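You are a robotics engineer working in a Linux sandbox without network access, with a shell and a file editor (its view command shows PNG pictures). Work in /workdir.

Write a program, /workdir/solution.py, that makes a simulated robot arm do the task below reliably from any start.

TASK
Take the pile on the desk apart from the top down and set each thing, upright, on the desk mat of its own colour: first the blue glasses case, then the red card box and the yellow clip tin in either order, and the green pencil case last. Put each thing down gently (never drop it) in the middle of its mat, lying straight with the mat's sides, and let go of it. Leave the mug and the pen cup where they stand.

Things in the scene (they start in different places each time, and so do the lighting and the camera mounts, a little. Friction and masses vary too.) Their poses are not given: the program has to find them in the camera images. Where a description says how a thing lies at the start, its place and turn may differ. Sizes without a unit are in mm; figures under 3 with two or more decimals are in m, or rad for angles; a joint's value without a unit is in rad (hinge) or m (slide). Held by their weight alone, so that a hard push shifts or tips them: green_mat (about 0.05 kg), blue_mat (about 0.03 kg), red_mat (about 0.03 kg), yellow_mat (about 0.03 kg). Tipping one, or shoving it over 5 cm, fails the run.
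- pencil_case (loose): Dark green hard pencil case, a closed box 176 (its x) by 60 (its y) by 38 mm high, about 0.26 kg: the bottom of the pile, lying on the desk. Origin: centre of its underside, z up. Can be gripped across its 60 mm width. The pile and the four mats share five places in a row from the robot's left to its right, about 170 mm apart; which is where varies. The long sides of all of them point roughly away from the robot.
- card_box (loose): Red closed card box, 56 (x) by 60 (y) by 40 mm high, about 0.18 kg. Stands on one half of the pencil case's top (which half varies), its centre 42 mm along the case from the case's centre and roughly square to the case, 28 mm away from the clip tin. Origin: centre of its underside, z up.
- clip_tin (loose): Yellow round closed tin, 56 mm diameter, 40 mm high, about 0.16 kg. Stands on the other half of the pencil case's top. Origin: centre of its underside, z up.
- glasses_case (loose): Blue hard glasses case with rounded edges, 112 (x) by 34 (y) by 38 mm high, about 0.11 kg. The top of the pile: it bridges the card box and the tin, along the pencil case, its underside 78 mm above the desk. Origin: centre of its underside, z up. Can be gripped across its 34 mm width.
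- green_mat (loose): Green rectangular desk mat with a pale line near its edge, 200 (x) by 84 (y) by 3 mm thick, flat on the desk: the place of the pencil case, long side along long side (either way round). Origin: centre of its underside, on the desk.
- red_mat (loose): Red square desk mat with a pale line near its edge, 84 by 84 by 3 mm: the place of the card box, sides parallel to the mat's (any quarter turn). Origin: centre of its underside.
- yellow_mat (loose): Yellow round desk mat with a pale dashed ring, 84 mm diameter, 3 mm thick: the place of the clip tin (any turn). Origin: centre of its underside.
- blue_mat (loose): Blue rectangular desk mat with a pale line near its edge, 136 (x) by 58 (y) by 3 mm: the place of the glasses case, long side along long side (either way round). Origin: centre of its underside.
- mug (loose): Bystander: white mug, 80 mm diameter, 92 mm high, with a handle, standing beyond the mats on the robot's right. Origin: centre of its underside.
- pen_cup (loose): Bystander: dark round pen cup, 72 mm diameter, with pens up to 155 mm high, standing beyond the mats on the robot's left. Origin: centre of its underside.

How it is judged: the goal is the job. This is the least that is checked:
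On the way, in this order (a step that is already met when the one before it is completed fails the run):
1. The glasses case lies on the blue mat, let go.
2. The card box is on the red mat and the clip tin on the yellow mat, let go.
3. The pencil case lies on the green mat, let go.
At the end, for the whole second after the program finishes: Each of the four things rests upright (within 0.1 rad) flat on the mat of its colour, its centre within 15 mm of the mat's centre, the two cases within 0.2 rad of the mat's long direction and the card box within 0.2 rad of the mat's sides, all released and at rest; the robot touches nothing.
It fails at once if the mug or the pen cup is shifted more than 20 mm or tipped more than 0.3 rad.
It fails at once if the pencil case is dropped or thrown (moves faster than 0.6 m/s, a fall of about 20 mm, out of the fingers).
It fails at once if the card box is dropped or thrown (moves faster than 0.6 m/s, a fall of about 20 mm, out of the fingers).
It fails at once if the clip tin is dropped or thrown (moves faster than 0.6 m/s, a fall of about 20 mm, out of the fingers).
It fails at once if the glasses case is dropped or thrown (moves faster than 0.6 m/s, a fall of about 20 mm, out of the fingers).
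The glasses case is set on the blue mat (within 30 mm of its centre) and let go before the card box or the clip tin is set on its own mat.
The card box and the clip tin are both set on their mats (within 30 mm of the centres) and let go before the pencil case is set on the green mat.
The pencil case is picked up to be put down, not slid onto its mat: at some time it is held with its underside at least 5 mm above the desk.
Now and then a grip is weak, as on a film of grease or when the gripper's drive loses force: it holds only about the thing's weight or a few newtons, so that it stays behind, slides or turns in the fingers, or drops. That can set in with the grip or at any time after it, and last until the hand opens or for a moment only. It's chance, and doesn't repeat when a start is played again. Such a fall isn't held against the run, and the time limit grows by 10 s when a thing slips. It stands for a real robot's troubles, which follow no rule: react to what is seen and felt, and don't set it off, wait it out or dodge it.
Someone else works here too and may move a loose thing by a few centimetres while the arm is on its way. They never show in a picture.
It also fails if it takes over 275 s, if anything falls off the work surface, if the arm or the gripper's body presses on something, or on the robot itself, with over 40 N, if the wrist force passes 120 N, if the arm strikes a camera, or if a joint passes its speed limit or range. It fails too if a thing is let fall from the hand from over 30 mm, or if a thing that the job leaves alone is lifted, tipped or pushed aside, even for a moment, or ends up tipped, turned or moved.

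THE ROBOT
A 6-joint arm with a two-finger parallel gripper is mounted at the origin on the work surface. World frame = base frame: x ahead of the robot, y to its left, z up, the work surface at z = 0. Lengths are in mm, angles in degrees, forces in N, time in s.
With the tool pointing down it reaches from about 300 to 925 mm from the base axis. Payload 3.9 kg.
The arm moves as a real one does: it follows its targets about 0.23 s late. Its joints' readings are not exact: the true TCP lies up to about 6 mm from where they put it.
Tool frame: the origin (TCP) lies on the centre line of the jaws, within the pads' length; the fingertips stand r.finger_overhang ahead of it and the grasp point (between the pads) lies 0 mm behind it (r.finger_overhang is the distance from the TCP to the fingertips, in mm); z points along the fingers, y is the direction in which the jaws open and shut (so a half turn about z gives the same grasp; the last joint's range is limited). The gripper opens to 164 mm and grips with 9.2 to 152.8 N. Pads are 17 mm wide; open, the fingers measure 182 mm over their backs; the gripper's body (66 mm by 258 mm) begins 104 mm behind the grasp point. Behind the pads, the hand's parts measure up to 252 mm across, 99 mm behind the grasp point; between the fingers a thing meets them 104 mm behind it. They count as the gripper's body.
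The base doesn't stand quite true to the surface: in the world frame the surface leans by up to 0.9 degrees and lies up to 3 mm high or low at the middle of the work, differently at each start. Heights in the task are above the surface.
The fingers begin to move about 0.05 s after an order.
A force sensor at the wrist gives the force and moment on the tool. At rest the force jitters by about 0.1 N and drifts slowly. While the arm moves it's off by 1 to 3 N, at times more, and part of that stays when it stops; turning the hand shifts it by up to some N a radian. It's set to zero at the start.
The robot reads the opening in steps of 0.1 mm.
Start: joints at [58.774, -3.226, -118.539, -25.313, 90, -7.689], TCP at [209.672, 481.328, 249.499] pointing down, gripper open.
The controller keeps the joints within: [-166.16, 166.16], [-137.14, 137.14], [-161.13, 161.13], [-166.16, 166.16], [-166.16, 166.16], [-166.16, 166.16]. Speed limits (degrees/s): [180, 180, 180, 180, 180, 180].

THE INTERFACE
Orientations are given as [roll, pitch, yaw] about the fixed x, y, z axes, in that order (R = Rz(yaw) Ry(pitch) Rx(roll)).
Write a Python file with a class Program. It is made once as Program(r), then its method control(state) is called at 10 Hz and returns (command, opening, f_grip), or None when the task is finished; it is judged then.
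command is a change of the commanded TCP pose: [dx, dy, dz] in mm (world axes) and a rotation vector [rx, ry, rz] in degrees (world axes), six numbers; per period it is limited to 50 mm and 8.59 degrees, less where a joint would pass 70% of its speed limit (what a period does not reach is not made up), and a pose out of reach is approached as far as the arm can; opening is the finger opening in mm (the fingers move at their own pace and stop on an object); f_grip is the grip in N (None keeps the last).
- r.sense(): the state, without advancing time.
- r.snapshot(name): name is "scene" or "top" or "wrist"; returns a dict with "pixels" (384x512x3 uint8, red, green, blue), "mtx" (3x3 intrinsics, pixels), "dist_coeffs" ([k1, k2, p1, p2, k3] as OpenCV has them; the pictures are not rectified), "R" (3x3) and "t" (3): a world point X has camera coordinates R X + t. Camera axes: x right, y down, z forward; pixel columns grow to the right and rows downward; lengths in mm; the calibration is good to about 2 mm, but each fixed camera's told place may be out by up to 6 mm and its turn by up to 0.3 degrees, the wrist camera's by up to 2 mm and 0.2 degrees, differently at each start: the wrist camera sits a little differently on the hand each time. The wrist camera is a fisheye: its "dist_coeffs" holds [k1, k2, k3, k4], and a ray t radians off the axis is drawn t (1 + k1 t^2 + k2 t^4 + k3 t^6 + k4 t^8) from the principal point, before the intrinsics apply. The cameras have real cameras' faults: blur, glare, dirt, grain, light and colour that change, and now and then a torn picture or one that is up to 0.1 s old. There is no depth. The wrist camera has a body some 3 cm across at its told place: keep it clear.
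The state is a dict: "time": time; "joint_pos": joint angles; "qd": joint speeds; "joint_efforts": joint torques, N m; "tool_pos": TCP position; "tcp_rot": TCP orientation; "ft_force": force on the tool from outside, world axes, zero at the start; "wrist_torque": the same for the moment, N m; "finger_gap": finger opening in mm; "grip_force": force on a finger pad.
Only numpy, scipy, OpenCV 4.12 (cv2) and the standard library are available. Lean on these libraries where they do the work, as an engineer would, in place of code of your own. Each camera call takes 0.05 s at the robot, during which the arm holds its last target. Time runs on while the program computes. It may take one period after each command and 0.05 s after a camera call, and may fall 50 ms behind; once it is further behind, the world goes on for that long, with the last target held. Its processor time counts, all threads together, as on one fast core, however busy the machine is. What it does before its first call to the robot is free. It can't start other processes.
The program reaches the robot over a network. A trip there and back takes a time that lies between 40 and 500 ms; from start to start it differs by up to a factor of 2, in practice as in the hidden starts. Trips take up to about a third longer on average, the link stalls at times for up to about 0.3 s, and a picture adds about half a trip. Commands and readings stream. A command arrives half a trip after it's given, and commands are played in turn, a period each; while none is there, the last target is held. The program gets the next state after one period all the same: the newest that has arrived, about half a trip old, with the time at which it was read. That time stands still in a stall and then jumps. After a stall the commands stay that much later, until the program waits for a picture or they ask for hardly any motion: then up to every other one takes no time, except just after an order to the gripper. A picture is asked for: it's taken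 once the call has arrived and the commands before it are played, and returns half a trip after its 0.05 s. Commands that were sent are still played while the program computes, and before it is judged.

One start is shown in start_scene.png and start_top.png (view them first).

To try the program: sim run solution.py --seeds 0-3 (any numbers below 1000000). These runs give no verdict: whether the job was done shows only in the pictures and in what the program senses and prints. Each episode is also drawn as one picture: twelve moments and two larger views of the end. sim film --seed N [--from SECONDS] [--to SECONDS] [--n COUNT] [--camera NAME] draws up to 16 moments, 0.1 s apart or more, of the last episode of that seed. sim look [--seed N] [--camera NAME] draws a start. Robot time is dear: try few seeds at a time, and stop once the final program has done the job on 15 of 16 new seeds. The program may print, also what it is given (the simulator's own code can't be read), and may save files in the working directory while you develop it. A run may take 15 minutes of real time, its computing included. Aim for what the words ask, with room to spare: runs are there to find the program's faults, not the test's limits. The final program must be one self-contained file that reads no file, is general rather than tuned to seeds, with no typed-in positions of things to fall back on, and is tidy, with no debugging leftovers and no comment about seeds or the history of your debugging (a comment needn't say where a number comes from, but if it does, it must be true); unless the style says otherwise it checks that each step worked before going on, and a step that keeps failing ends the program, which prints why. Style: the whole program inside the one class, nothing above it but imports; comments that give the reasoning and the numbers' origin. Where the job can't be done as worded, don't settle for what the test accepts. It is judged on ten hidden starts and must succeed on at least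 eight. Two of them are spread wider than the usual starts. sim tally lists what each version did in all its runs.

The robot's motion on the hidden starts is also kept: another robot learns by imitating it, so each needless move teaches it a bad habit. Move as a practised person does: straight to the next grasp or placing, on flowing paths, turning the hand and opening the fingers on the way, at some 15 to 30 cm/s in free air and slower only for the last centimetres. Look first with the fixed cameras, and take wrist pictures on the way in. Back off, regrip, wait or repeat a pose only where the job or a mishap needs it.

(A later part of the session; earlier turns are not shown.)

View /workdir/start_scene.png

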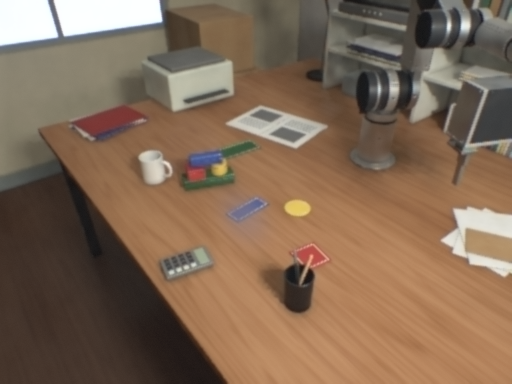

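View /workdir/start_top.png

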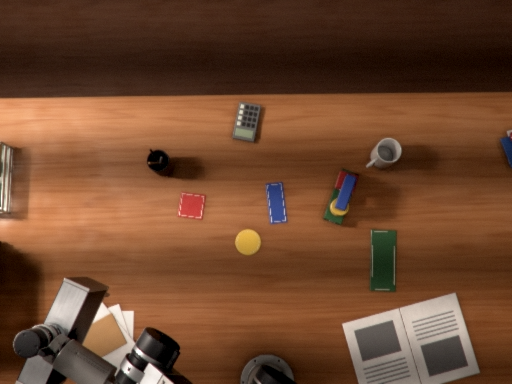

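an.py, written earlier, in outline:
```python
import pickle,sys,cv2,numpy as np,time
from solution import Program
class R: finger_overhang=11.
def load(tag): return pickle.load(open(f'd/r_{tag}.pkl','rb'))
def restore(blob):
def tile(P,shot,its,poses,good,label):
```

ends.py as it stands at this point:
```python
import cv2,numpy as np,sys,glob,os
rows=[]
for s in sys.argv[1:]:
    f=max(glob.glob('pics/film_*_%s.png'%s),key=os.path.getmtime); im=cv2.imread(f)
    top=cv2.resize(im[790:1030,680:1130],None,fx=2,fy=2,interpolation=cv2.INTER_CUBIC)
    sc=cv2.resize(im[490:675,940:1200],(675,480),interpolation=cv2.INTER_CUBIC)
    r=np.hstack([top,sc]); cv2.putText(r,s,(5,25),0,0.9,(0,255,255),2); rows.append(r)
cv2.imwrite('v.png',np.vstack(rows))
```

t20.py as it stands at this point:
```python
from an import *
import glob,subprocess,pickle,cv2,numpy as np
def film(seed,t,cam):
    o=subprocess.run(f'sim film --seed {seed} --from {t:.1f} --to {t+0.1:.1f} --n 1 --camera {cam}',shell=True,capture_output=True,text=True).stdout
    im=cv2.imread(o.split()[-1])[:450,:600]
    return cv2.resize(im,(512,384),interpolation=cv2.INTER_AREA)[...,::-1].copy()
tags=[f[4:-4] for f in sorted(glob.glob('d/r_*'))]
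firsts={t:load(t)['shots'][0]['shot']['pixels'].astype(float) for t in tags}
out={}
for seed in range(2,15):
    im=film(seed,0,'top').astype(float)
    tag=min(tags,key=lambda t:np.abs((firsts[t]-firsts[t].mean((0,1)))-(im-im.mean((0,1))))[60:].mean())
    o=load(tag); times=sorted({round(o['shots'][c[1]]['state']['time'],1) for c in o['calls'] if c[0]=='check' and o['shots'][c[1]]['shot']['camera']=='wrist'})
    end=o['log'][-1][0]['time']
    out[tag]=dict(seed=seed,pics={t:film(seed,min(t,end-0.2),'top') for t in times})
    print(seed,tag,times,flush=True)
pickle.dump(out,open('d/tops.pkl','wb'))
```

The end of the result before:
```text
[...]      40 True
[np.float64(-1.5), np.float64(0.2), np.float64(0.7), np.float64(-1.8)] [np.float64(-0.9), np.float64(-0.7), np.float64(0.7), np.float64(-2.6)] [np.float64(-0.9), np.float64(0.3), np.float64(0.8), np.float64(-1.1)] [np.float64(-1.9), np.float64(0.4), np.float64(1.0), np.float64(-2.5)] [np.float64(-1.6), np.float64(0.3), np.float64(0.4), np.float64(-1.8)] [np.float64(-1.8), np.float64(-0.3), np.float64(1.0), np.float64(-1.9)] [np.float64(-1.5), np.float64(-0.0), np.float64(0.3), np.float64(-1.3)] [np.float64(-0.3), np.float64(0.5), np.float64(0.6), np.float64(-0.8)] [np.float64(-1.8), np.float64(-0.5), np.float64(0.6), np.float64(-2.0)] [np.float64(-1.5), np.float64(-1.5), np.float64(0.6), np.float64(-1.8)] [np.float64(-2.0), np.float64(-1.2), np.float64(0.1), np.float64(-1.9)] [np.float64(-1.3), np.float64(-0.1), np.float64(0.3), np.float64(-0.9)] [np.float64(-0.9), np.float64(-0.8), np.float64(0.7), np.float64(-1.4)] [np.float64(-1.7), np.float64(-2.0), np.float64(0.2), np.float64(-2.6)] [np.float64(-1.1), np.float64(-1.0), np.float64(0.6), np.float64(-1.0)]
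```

```bash
cd /workdir && cat > t25.py <<'EOF'
from an import *
tops=pickle.load(open('d/tops.pkl','rb'))
for tag,e in tops.items():
    o=load(tag); out=[]
    Q=Program(R()); Q.hand=o['shots'][0]['hand']; Q.state=o['shots'][0]['state']; Q.read_layout(o['shots'][0]['shot'])
    for c in o['calls']:
        if c[0]!='check' or o['shots'][c[1]]['shot']['camera']!='wrist': continue
        P=restore(c[-1]); it=P.items[c[2]]; t=round(o['shots'][c[1]]['state']['time'],1)
        top=dict(o['shots'][0]['shot'],pixels=e['pics'][t]); r=[]
        for mg in (0,Q.items[it.partner.name].margins['top']):
            it.partner.margins['top']=mg; k=P.inspect(top,it); r.append('%.0f'%k.offset if k else '-')
        out.append(c[2][:2]+' '+'>'.join(r))
    print(e['seed'],' | '.join(out))
EOF
python3 t25.py
```

```text
5 gl 1>1 | ca 1>1 | cl 2>2 | gl 1>1 | ca 1>0 | cl 1>2 | pe ->-
6 gl 2>2 | ca 11>9 | cl 0>0 | gl 2>2 | ca 2>1 | cl 0>0 | pe ->-
7 gl 1>2 | ca 3>3 | cl 1>1 | gl 1>1 | ca 3>2 | cl 1>1 | pe ->-
8 gl 1>1 | ca 3>3 | cl 1>1 | gl 2>2 | ca ->- | cl 0>0 | pe ->-
9 gl ->- | ca 6>8 | cl 1>1 | gl ->- | ca 6>8 | cl 1>1 | pe ->-
10 gl 2>1 | ca 1>2 | cl ->- | gl 3>1 | ca 2>2 | cl 0>0 | pe ->-
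11 gl 1>0 | ca 5>1 | cl 1>1 | pe 7>8 | gl 0>0 | ca 0>0 | cl 2>1 | pe ->-
12 gl 9>11 | gl 1>3 | ca 19>5 | cl 1>1 | gl 3>4 | ca 23>3 | cl ->- | pe ->-
13 gl 11>16 | ca 14>16 | cl 17>16 | gl 15>22 | ca 12>11 | cl 17>16 | pe ->- | cl 16>16 | gl 14>21 | ca ->- | cl ->- | pe 16>30 | pe 25>31 | gl 15>22 | ca 12>11 | cl 2>1 | pe ->-
14 gl 15>15 | gl 14>15 | ca 22>22 | cl ->- | ca 22>12 | cl 18>17 | pe 14>14 | ca 13>12 | ca 7>5 | cl 18>17 | pe ->- | cl 18>17 | ca 1>2 | cl 20>19 | pe 27>30
```

```bash
cd /workdir && sed -n 96,116p solution.py && md5sum solution.py && sim run solution.py --seeds 112-115 && python3 ends.py 112 113 114 115
```

View /workdir/v.png

```text
    # ---------------------------------------------------------------- the job

    def run(self):
        self.hand = np.r_[self.state["tool_pos"], self.state["tcp_rot"][2], 0]
        self.target = self.hand[:3], self.orientation(self.hand)
        self.opening = self.state["finger_gap"]
        self.survey()
        while True:
            thing = next((thing for thing in self.things if not thing.placed), None)
            if thing is not None:
                yield from self.transfer(thing)
                continue
            yield from self.follow([(self.hand + 100 * self.UP, 1.3 * self.NEAR_SPEED)])
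            if self.check((yield from self.look()), [thing for thing in self.things if not thing.cleared]):
                break
        for thing in self.things:
            best = min(thing.views, key=lambda seen: seen.doubt, default=None)
            print(f"The {thing.name} is on its mat,", best.words if best else "by touch; no picture shows it")

    def transfer(self, thing):
        """One try at bringing a thing to its mat. After a mishap the caller comes back to it."""
553aefbfbabd01b8b7b5b87a9f657e09  solution.py
seed 112: ran (58.02 s, 0.53 s of it while the program computed)
  peaks (forces smoothed over 0.04 s; joint_speed as a share of its limit): {'wrist_N': 22.29, 'joint_speed': 0.34}
  printed:
    The glasses case is on its mat, 5 mm and 0 degrees off (wrist camera)
    The card box is on its mat, 3 mm and 1 degrees off (wrist camera)
    The clip tin is on its mat, 1 mm and 0 degrees off (scene camera)
    The pencil case is on its mat, 1 mm and 0 degrees off (wrist camera)
seed 113: ran (57.52 s, 0.5 s of it while the program computed)
  peaks (forces smoothed over 0.04 s; joint_speed as a share of its limit): {'wrist_N': 29.2, 'joint_speed': 0.25}
  printed:
    The glasses case is on its mat, 0 mm and 0 degrees off (wrist camera)
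    The card box is on its mat, 1 mm and 1 degrees off (wrist camera)
    The clip tin is on its mat, 2 mm and 0 degrees off (wrist camera)
    The pencil case is on its mat, 1 mm and 0 degrees off (wrist camera)
seed 114: ran (60.21 s, 0.78 s of it while the program computed)
  peaks (forces smoothed over 0.04 s; joint_speed as a share of its limit): {'wrist_N': 25.22, 'joint_speed': 0.25}
  printed:
    The glasses case is on its mat, 5 mm and 1 degrees off (wrist camera)
    The card box is on its mat, 7 mm and 4 degrees off (scene camera)
    The clip tin is on its mat, 1 mm and 0 degrees off (scene camera)
    The pencil case is on its mat, 1 mm and 0 degrees off (wrist camera)
seed 115: ran (63.29 s, 0.98 s of it while the program computed)
  peaks (forces smoothed over 0.04 s; joint_speed as a share of its limit): {'wrist_N': 34.53, 'joint_speed': 0.22}
  printed:
    The glasses case is on its mat, 4 mm and 1 degrees off (scene camera)
    The card box is on its mat, 1 mm and 1 degrees off (scene camera)
    The clip tin is on its mat, 0 mm and 0 degrees off (wrist camera)
    The pencil case is on its mat, 1 mm and 0 degrees off (wrist camera)
seed 112 drawn, picture: /workdir/pics/film_37_112.png
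seed 113 drawn, picture: /workdir/pics/film_37_113.png
seed 114 drawn, picture: /workdir/pics/film_37_114.png
seed 115 drawn, picture: /workdir/pics/film_37_115.png
4 run
```

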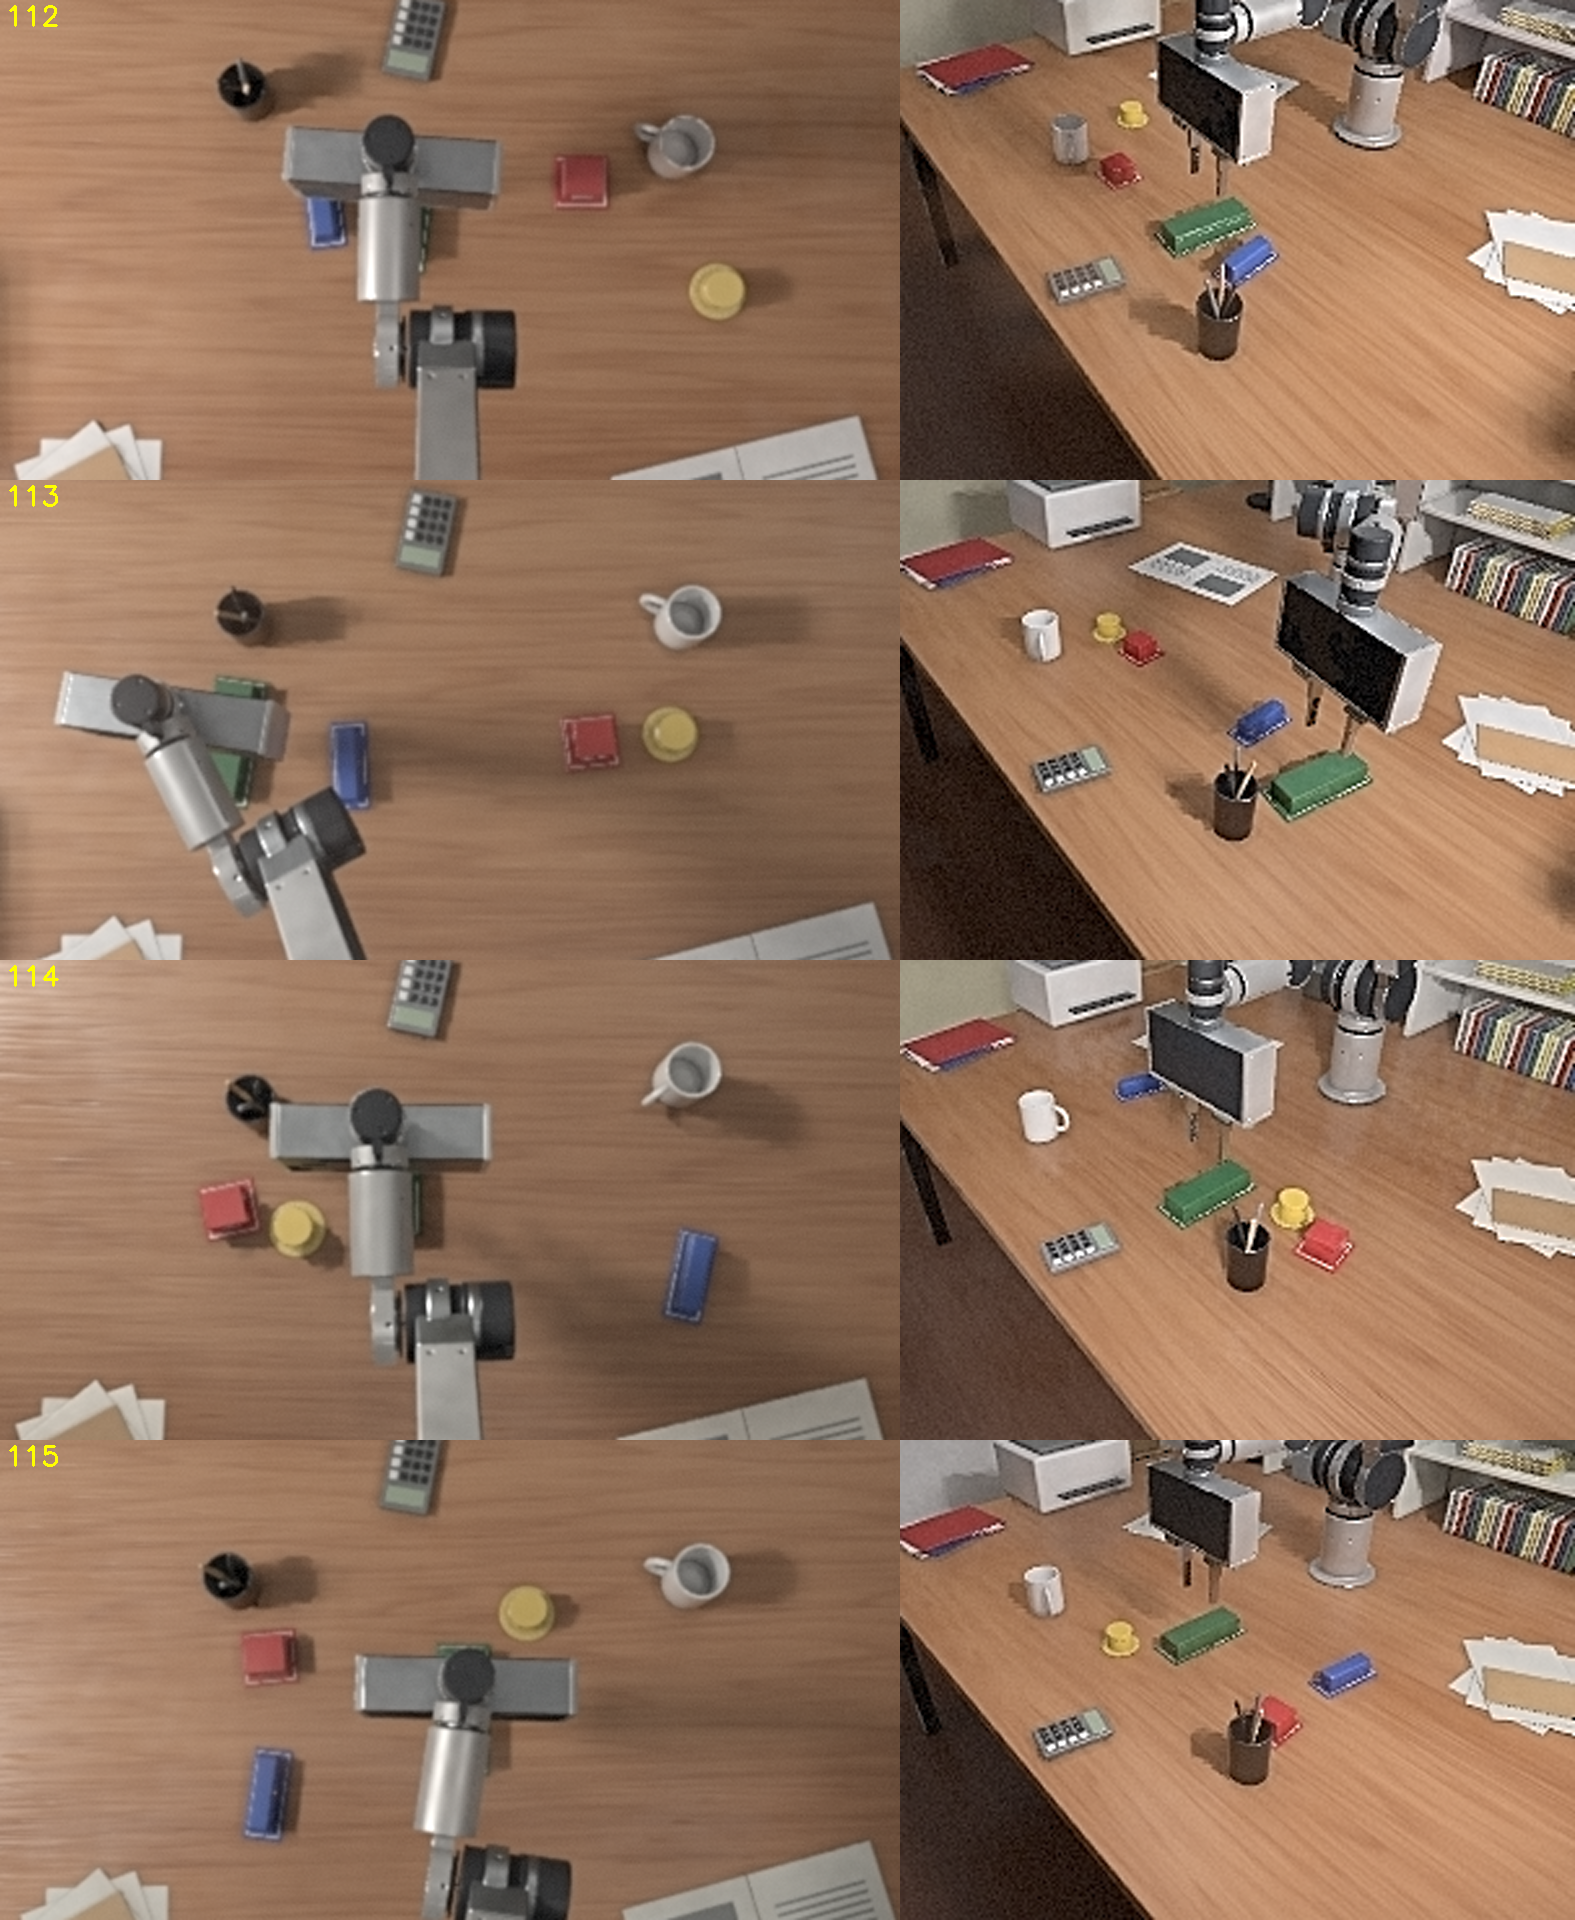

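```bash
cd /workdir && sim run solution.py --seeds 116-119 && python3 ends.py 116 117 118 119
```

View /workdir/v.png

```text
seed 116: ran (57.64 s, 0.84 s of it while the program computed)
  peaks (forces smoothed over 0.04 s; joint_speed as a share of its limit): {'wrist_N': 29.5, 'joint_speed': 0.43}
  printed:
    The glasses case is on its mat, 3 mm and 1 degrees off (wrist camera)
    The card box is on its mat, 4 mm and 1 degrees off (wrist camera)
    The clip tin is on its mat, 7 mm and 0 degrees off (wrist camera)
    The pencil case is on its mat, 1 mm and 0 degrees off (wrist camera)
seed 117: ran (57.53 s, 0.79 s of it while the program computed)
  peaks (forces smoothed over 0.04 s; joint_speed as a share of its limit): {'wrist_N': 31.6, 'joint_speed': 0.27}; upsets: ['blue_mat was moved 29 mm at 9.1 s']
  printed:
    The glasses case is on its mat, 2 mm and 1 degrees off (wrist camera)
    The card box is on its mat, 3 mm and 3 degrees off (wrist camera)
    The clip tin is on its mat, 7 mm and 0 degrees off (wrist camera)
    The pencil case is on its mat, 1 mm and 0 degrees off (wrist camera)
seed 118: ran (61.62 s, 0.88 s of it while the program computed)
  peaks (forces smoothed over 0.04 s; joint_speed as a share of its limit): {'wrist_N': 28.21, 'joint_speed': 0.32}; upsets: ['blue_mat was moved 15 mm at 10.5 s']
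  printed:
    The glasses case is on its mat, 6 mm and 1 degrees off (wrist camera)
    The card box is on its mat, 1 mm and 0 degrees off (wrist camera)
    The clip tin is on its mat, 5 mm and 0 degrees off (wrist camera)
    The pencil case is on its mat, 1 mm and 1 degrees off (wrist camera)
seed 119: ran (59.53 s, 0.82 s of it while the program computed)
  peaks (forces smoothed over 0.04 s; joint_speed as a share of its limit): {'wrist_N': 28.04, 'joint_speed': 0.28}; upsets: ['blue_mat was moved 27 mm at 6.7 s']
  printed:
    The glasses case is on its mat, 3 mm and 0 degrees off (wrist camera)
    The card box is on its mat, 2 mm and 2 degrees off (wrist camera)
    The clip tin is on its mat, 5 mm and 0 degrees off (scene camera)
    The pencil case is on its mat, 2 mm and 0 degrees off (wrist camera)
seed 116 drawn, picture: /workdir/pics/film_41_116.png
seed 117 drawn, picture: /workdir/pics/film_41_117.png
seed 118 drawn, picture: /workdir/pics/film_41_118.png
seed 119 drawn, picture: /workdir/pics/film_41_119.png
4 run
```

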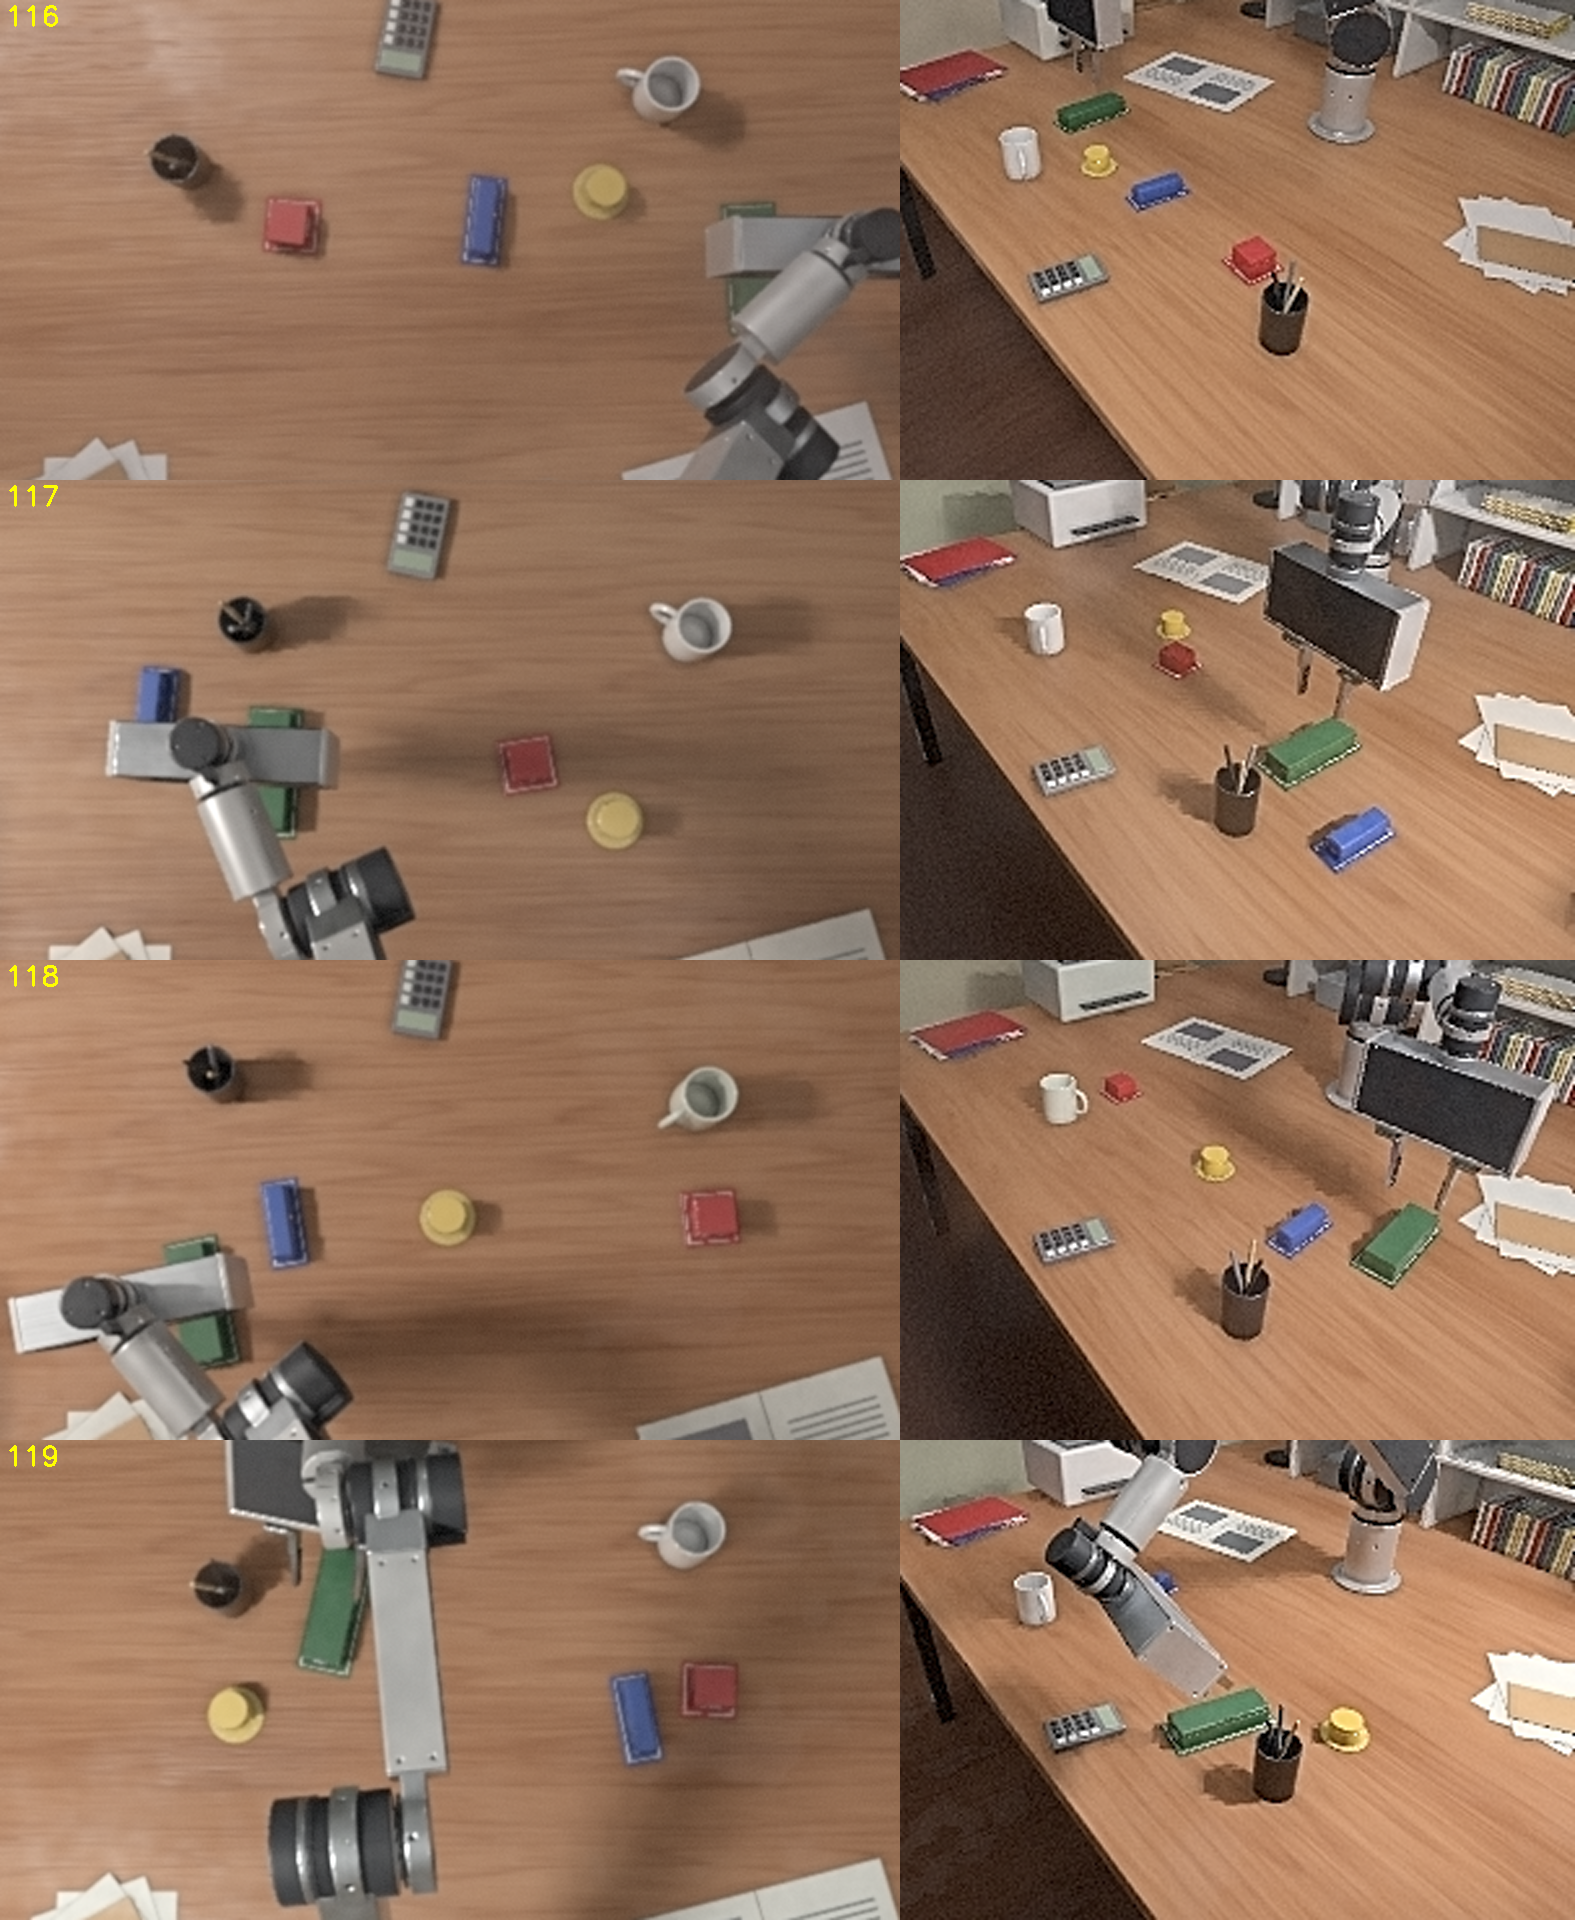

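```bash
cd /workdir && sim run solution.py --seeds 120-123 && python3 ends.py 120 121 122 123
```

View /workdir/v.png

```text
seed 120: ran (92.88 s, 2.47 s of it while the program computed)
  peaks (forces smoothed over 0.04 s; joint_speed as a share of its limit): {'wrist_N': 25.48, 'joint_speed': 0.38}
  printed:
    74.3 s: the glasses case seems to lie 24 mm and 0 degrees off (top camera).
    The glasses case is on its mat, 4 mm and 0 degrees off (scene camera)
    The card box is on its mat, 8 mm and 7 degrees off (wrist camera)
    The clip tin is on its mat, 6 mm and 0 degrees off (scene camera)
    The pencil case is on its mat, 1 mm and 1 degrees off (scene camera)
seed 121: ran (61.08 s, 0.67 s of it while the program computed)
  peaks (forces smoothed over 0.04 s; joint_speed as a share of its limit): {'wrist_N': 39.54, 'joint_speed': 0.22}; upsets: ['blue_mat was moved 15 mm at 8.9 s']
  printed:
    The glasses case is on its mat, 5 mm and 0 degrees off (wrist camera)
    The card box is on its mat, 2 mm and 0 degrees off (wrist camera)
    The clip tin is on its mat, 8 mm and 0 degrees off (scene camera)
    The pencil case is on its mat, 2 mm and 2 degrees off (wrist camera)
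seed 122: ran (55.47 s, 0.75 s of it while the program computed)
  peaks (forces smoothed over 0.04 s; joint_speed as a share of its limit): {'wrist_N': 31.64, 'joint_speed': 0.29}; upsets: ['blue_mat was moved 25 mm at 9.0 s']
  printed:
    The glasses case is on its mat, 3 mm and 0 degrees off (wrist camera)
    The card box is on its mat, 3 mm and 2 degrees off (scene camera)
    The clip tin is on its mat, 2 mm and 0 degrees off (wrist camera)
    The pencil case is on its mat, 1 mm and 0 degrees off (wrist camera)
seed 123: ran (56.8 s, 0.6 s of it while the program computed)
  peaks (forces smoothed over 0.04 s; joint_speed as a share of its limit): {'wrist_N': 23.88, 'joint_speed': 0.24}; upsets: ['blue_mat was moved 18 mm at 3.8 s']
  printed:
    The glasses case is on its mat, 3 mm and 1 degrees off (wrist camera)
    The card box is on its mat, 9 mm and 3 degrees off (wrist camera)
    The clip tin is on its mat, 6 mm and 0 degrees off (wrist camera)
    The pencil case is on its mat, 1 mm and 0 degrees off (wrist camera)
seed 120 drawn, picture: /workdir/pics/film_45_120.png
seed 121 drawn, picture: /workdir/pics/film_45_121.png
seed 122 drawn, picture: /workdir/pics/film_45_122.png
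seed 123 drawn, picture: /workdir/pics/film_45_123.png
4 run
```

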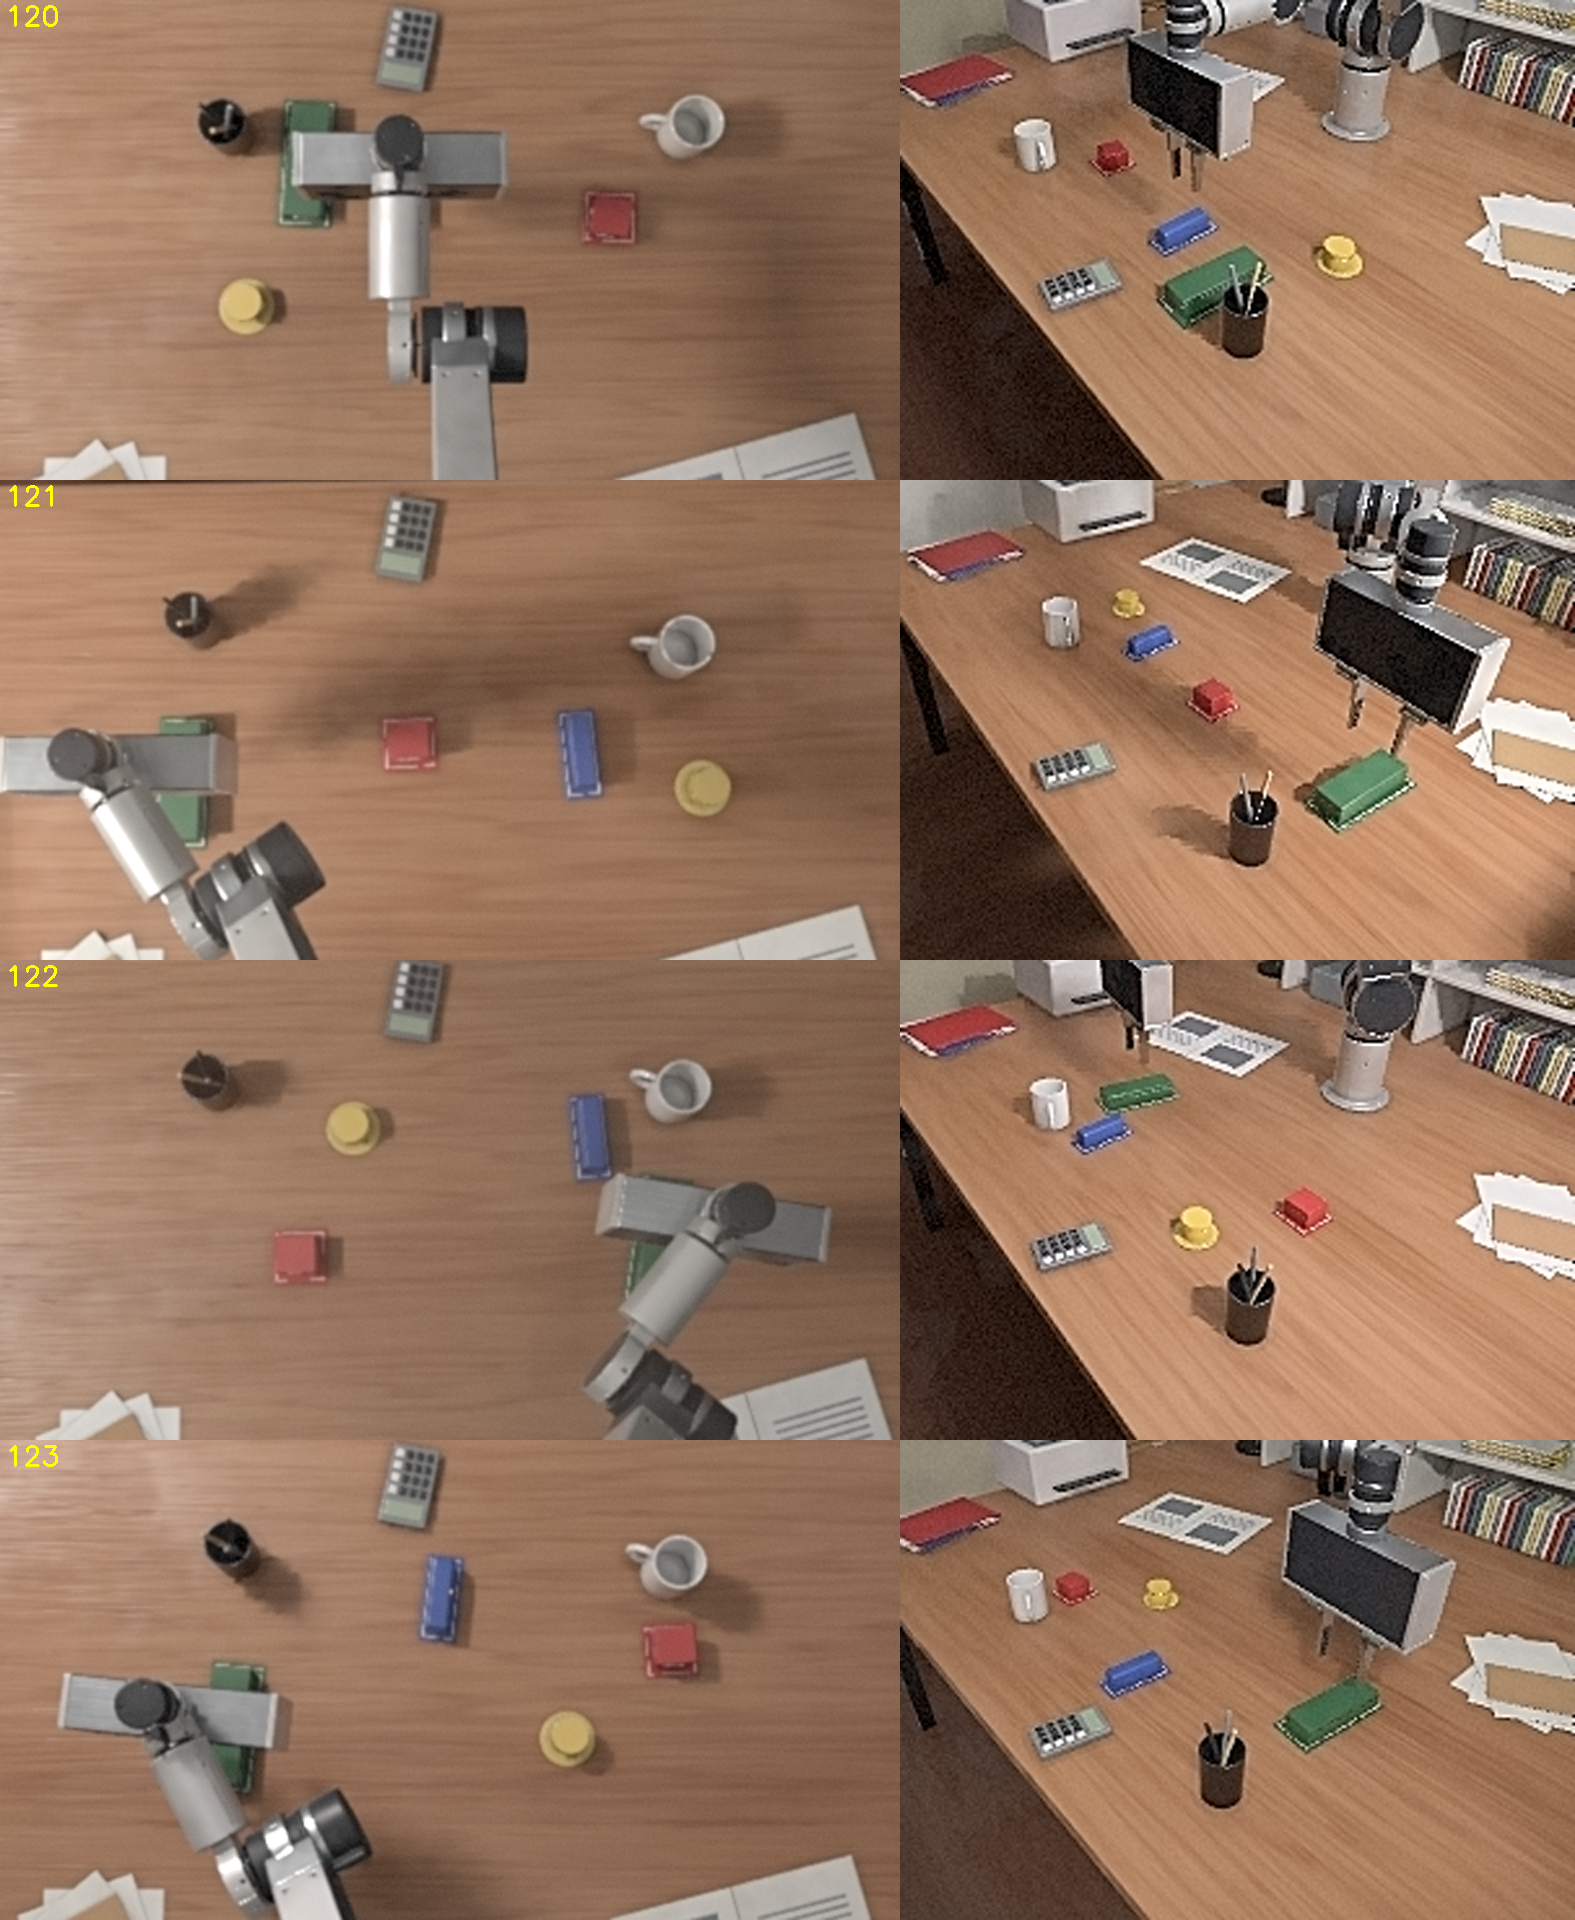

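View /workdir/pics/film_45_120.png

```bash
cd /workdir && cat > fz.py <<'EOF'
import sys,subprocess,cv2,numpy as np
def film(seed,t,cam):
    o=subprocess.run(f'sim film --seed {seed} --from {t:.1f} --to {t+0.1:.1f} --n 1 --camera {cam}',shell=True,capture_output=True,text=True).stdout
    return cv2.imread(o.split()[-1])[:450,:600].copy()
if __name__=='__main__':
    seed=int(sys.argv[1]); cam=sys.argv[2]; x,y,h=map(int,sys.argv[3:6])
    T=[]
    for t in map(float,sys.argv[6:]):
        im=cv2.resize(film(seed,t,cam)[y-h:y+h,x-h:x+h],(400,400),interpolation=cv2.INTER_CUBIC); cv2.putText(im,str(t),(4,20),0,.7,(0,255,255),2); T.append(im)
    T+=[T[0]*0]*(-len(T)%4)
    cv2.imwrite('v2.png',np.vstack([np.hstack(T[i:i+4]) for i in range(0,len(T),4)]))
EOF
python3 fz.py 120 top 275 190 50 0 23 27 38 44 56 74 77
```

View /workdir/v2.png

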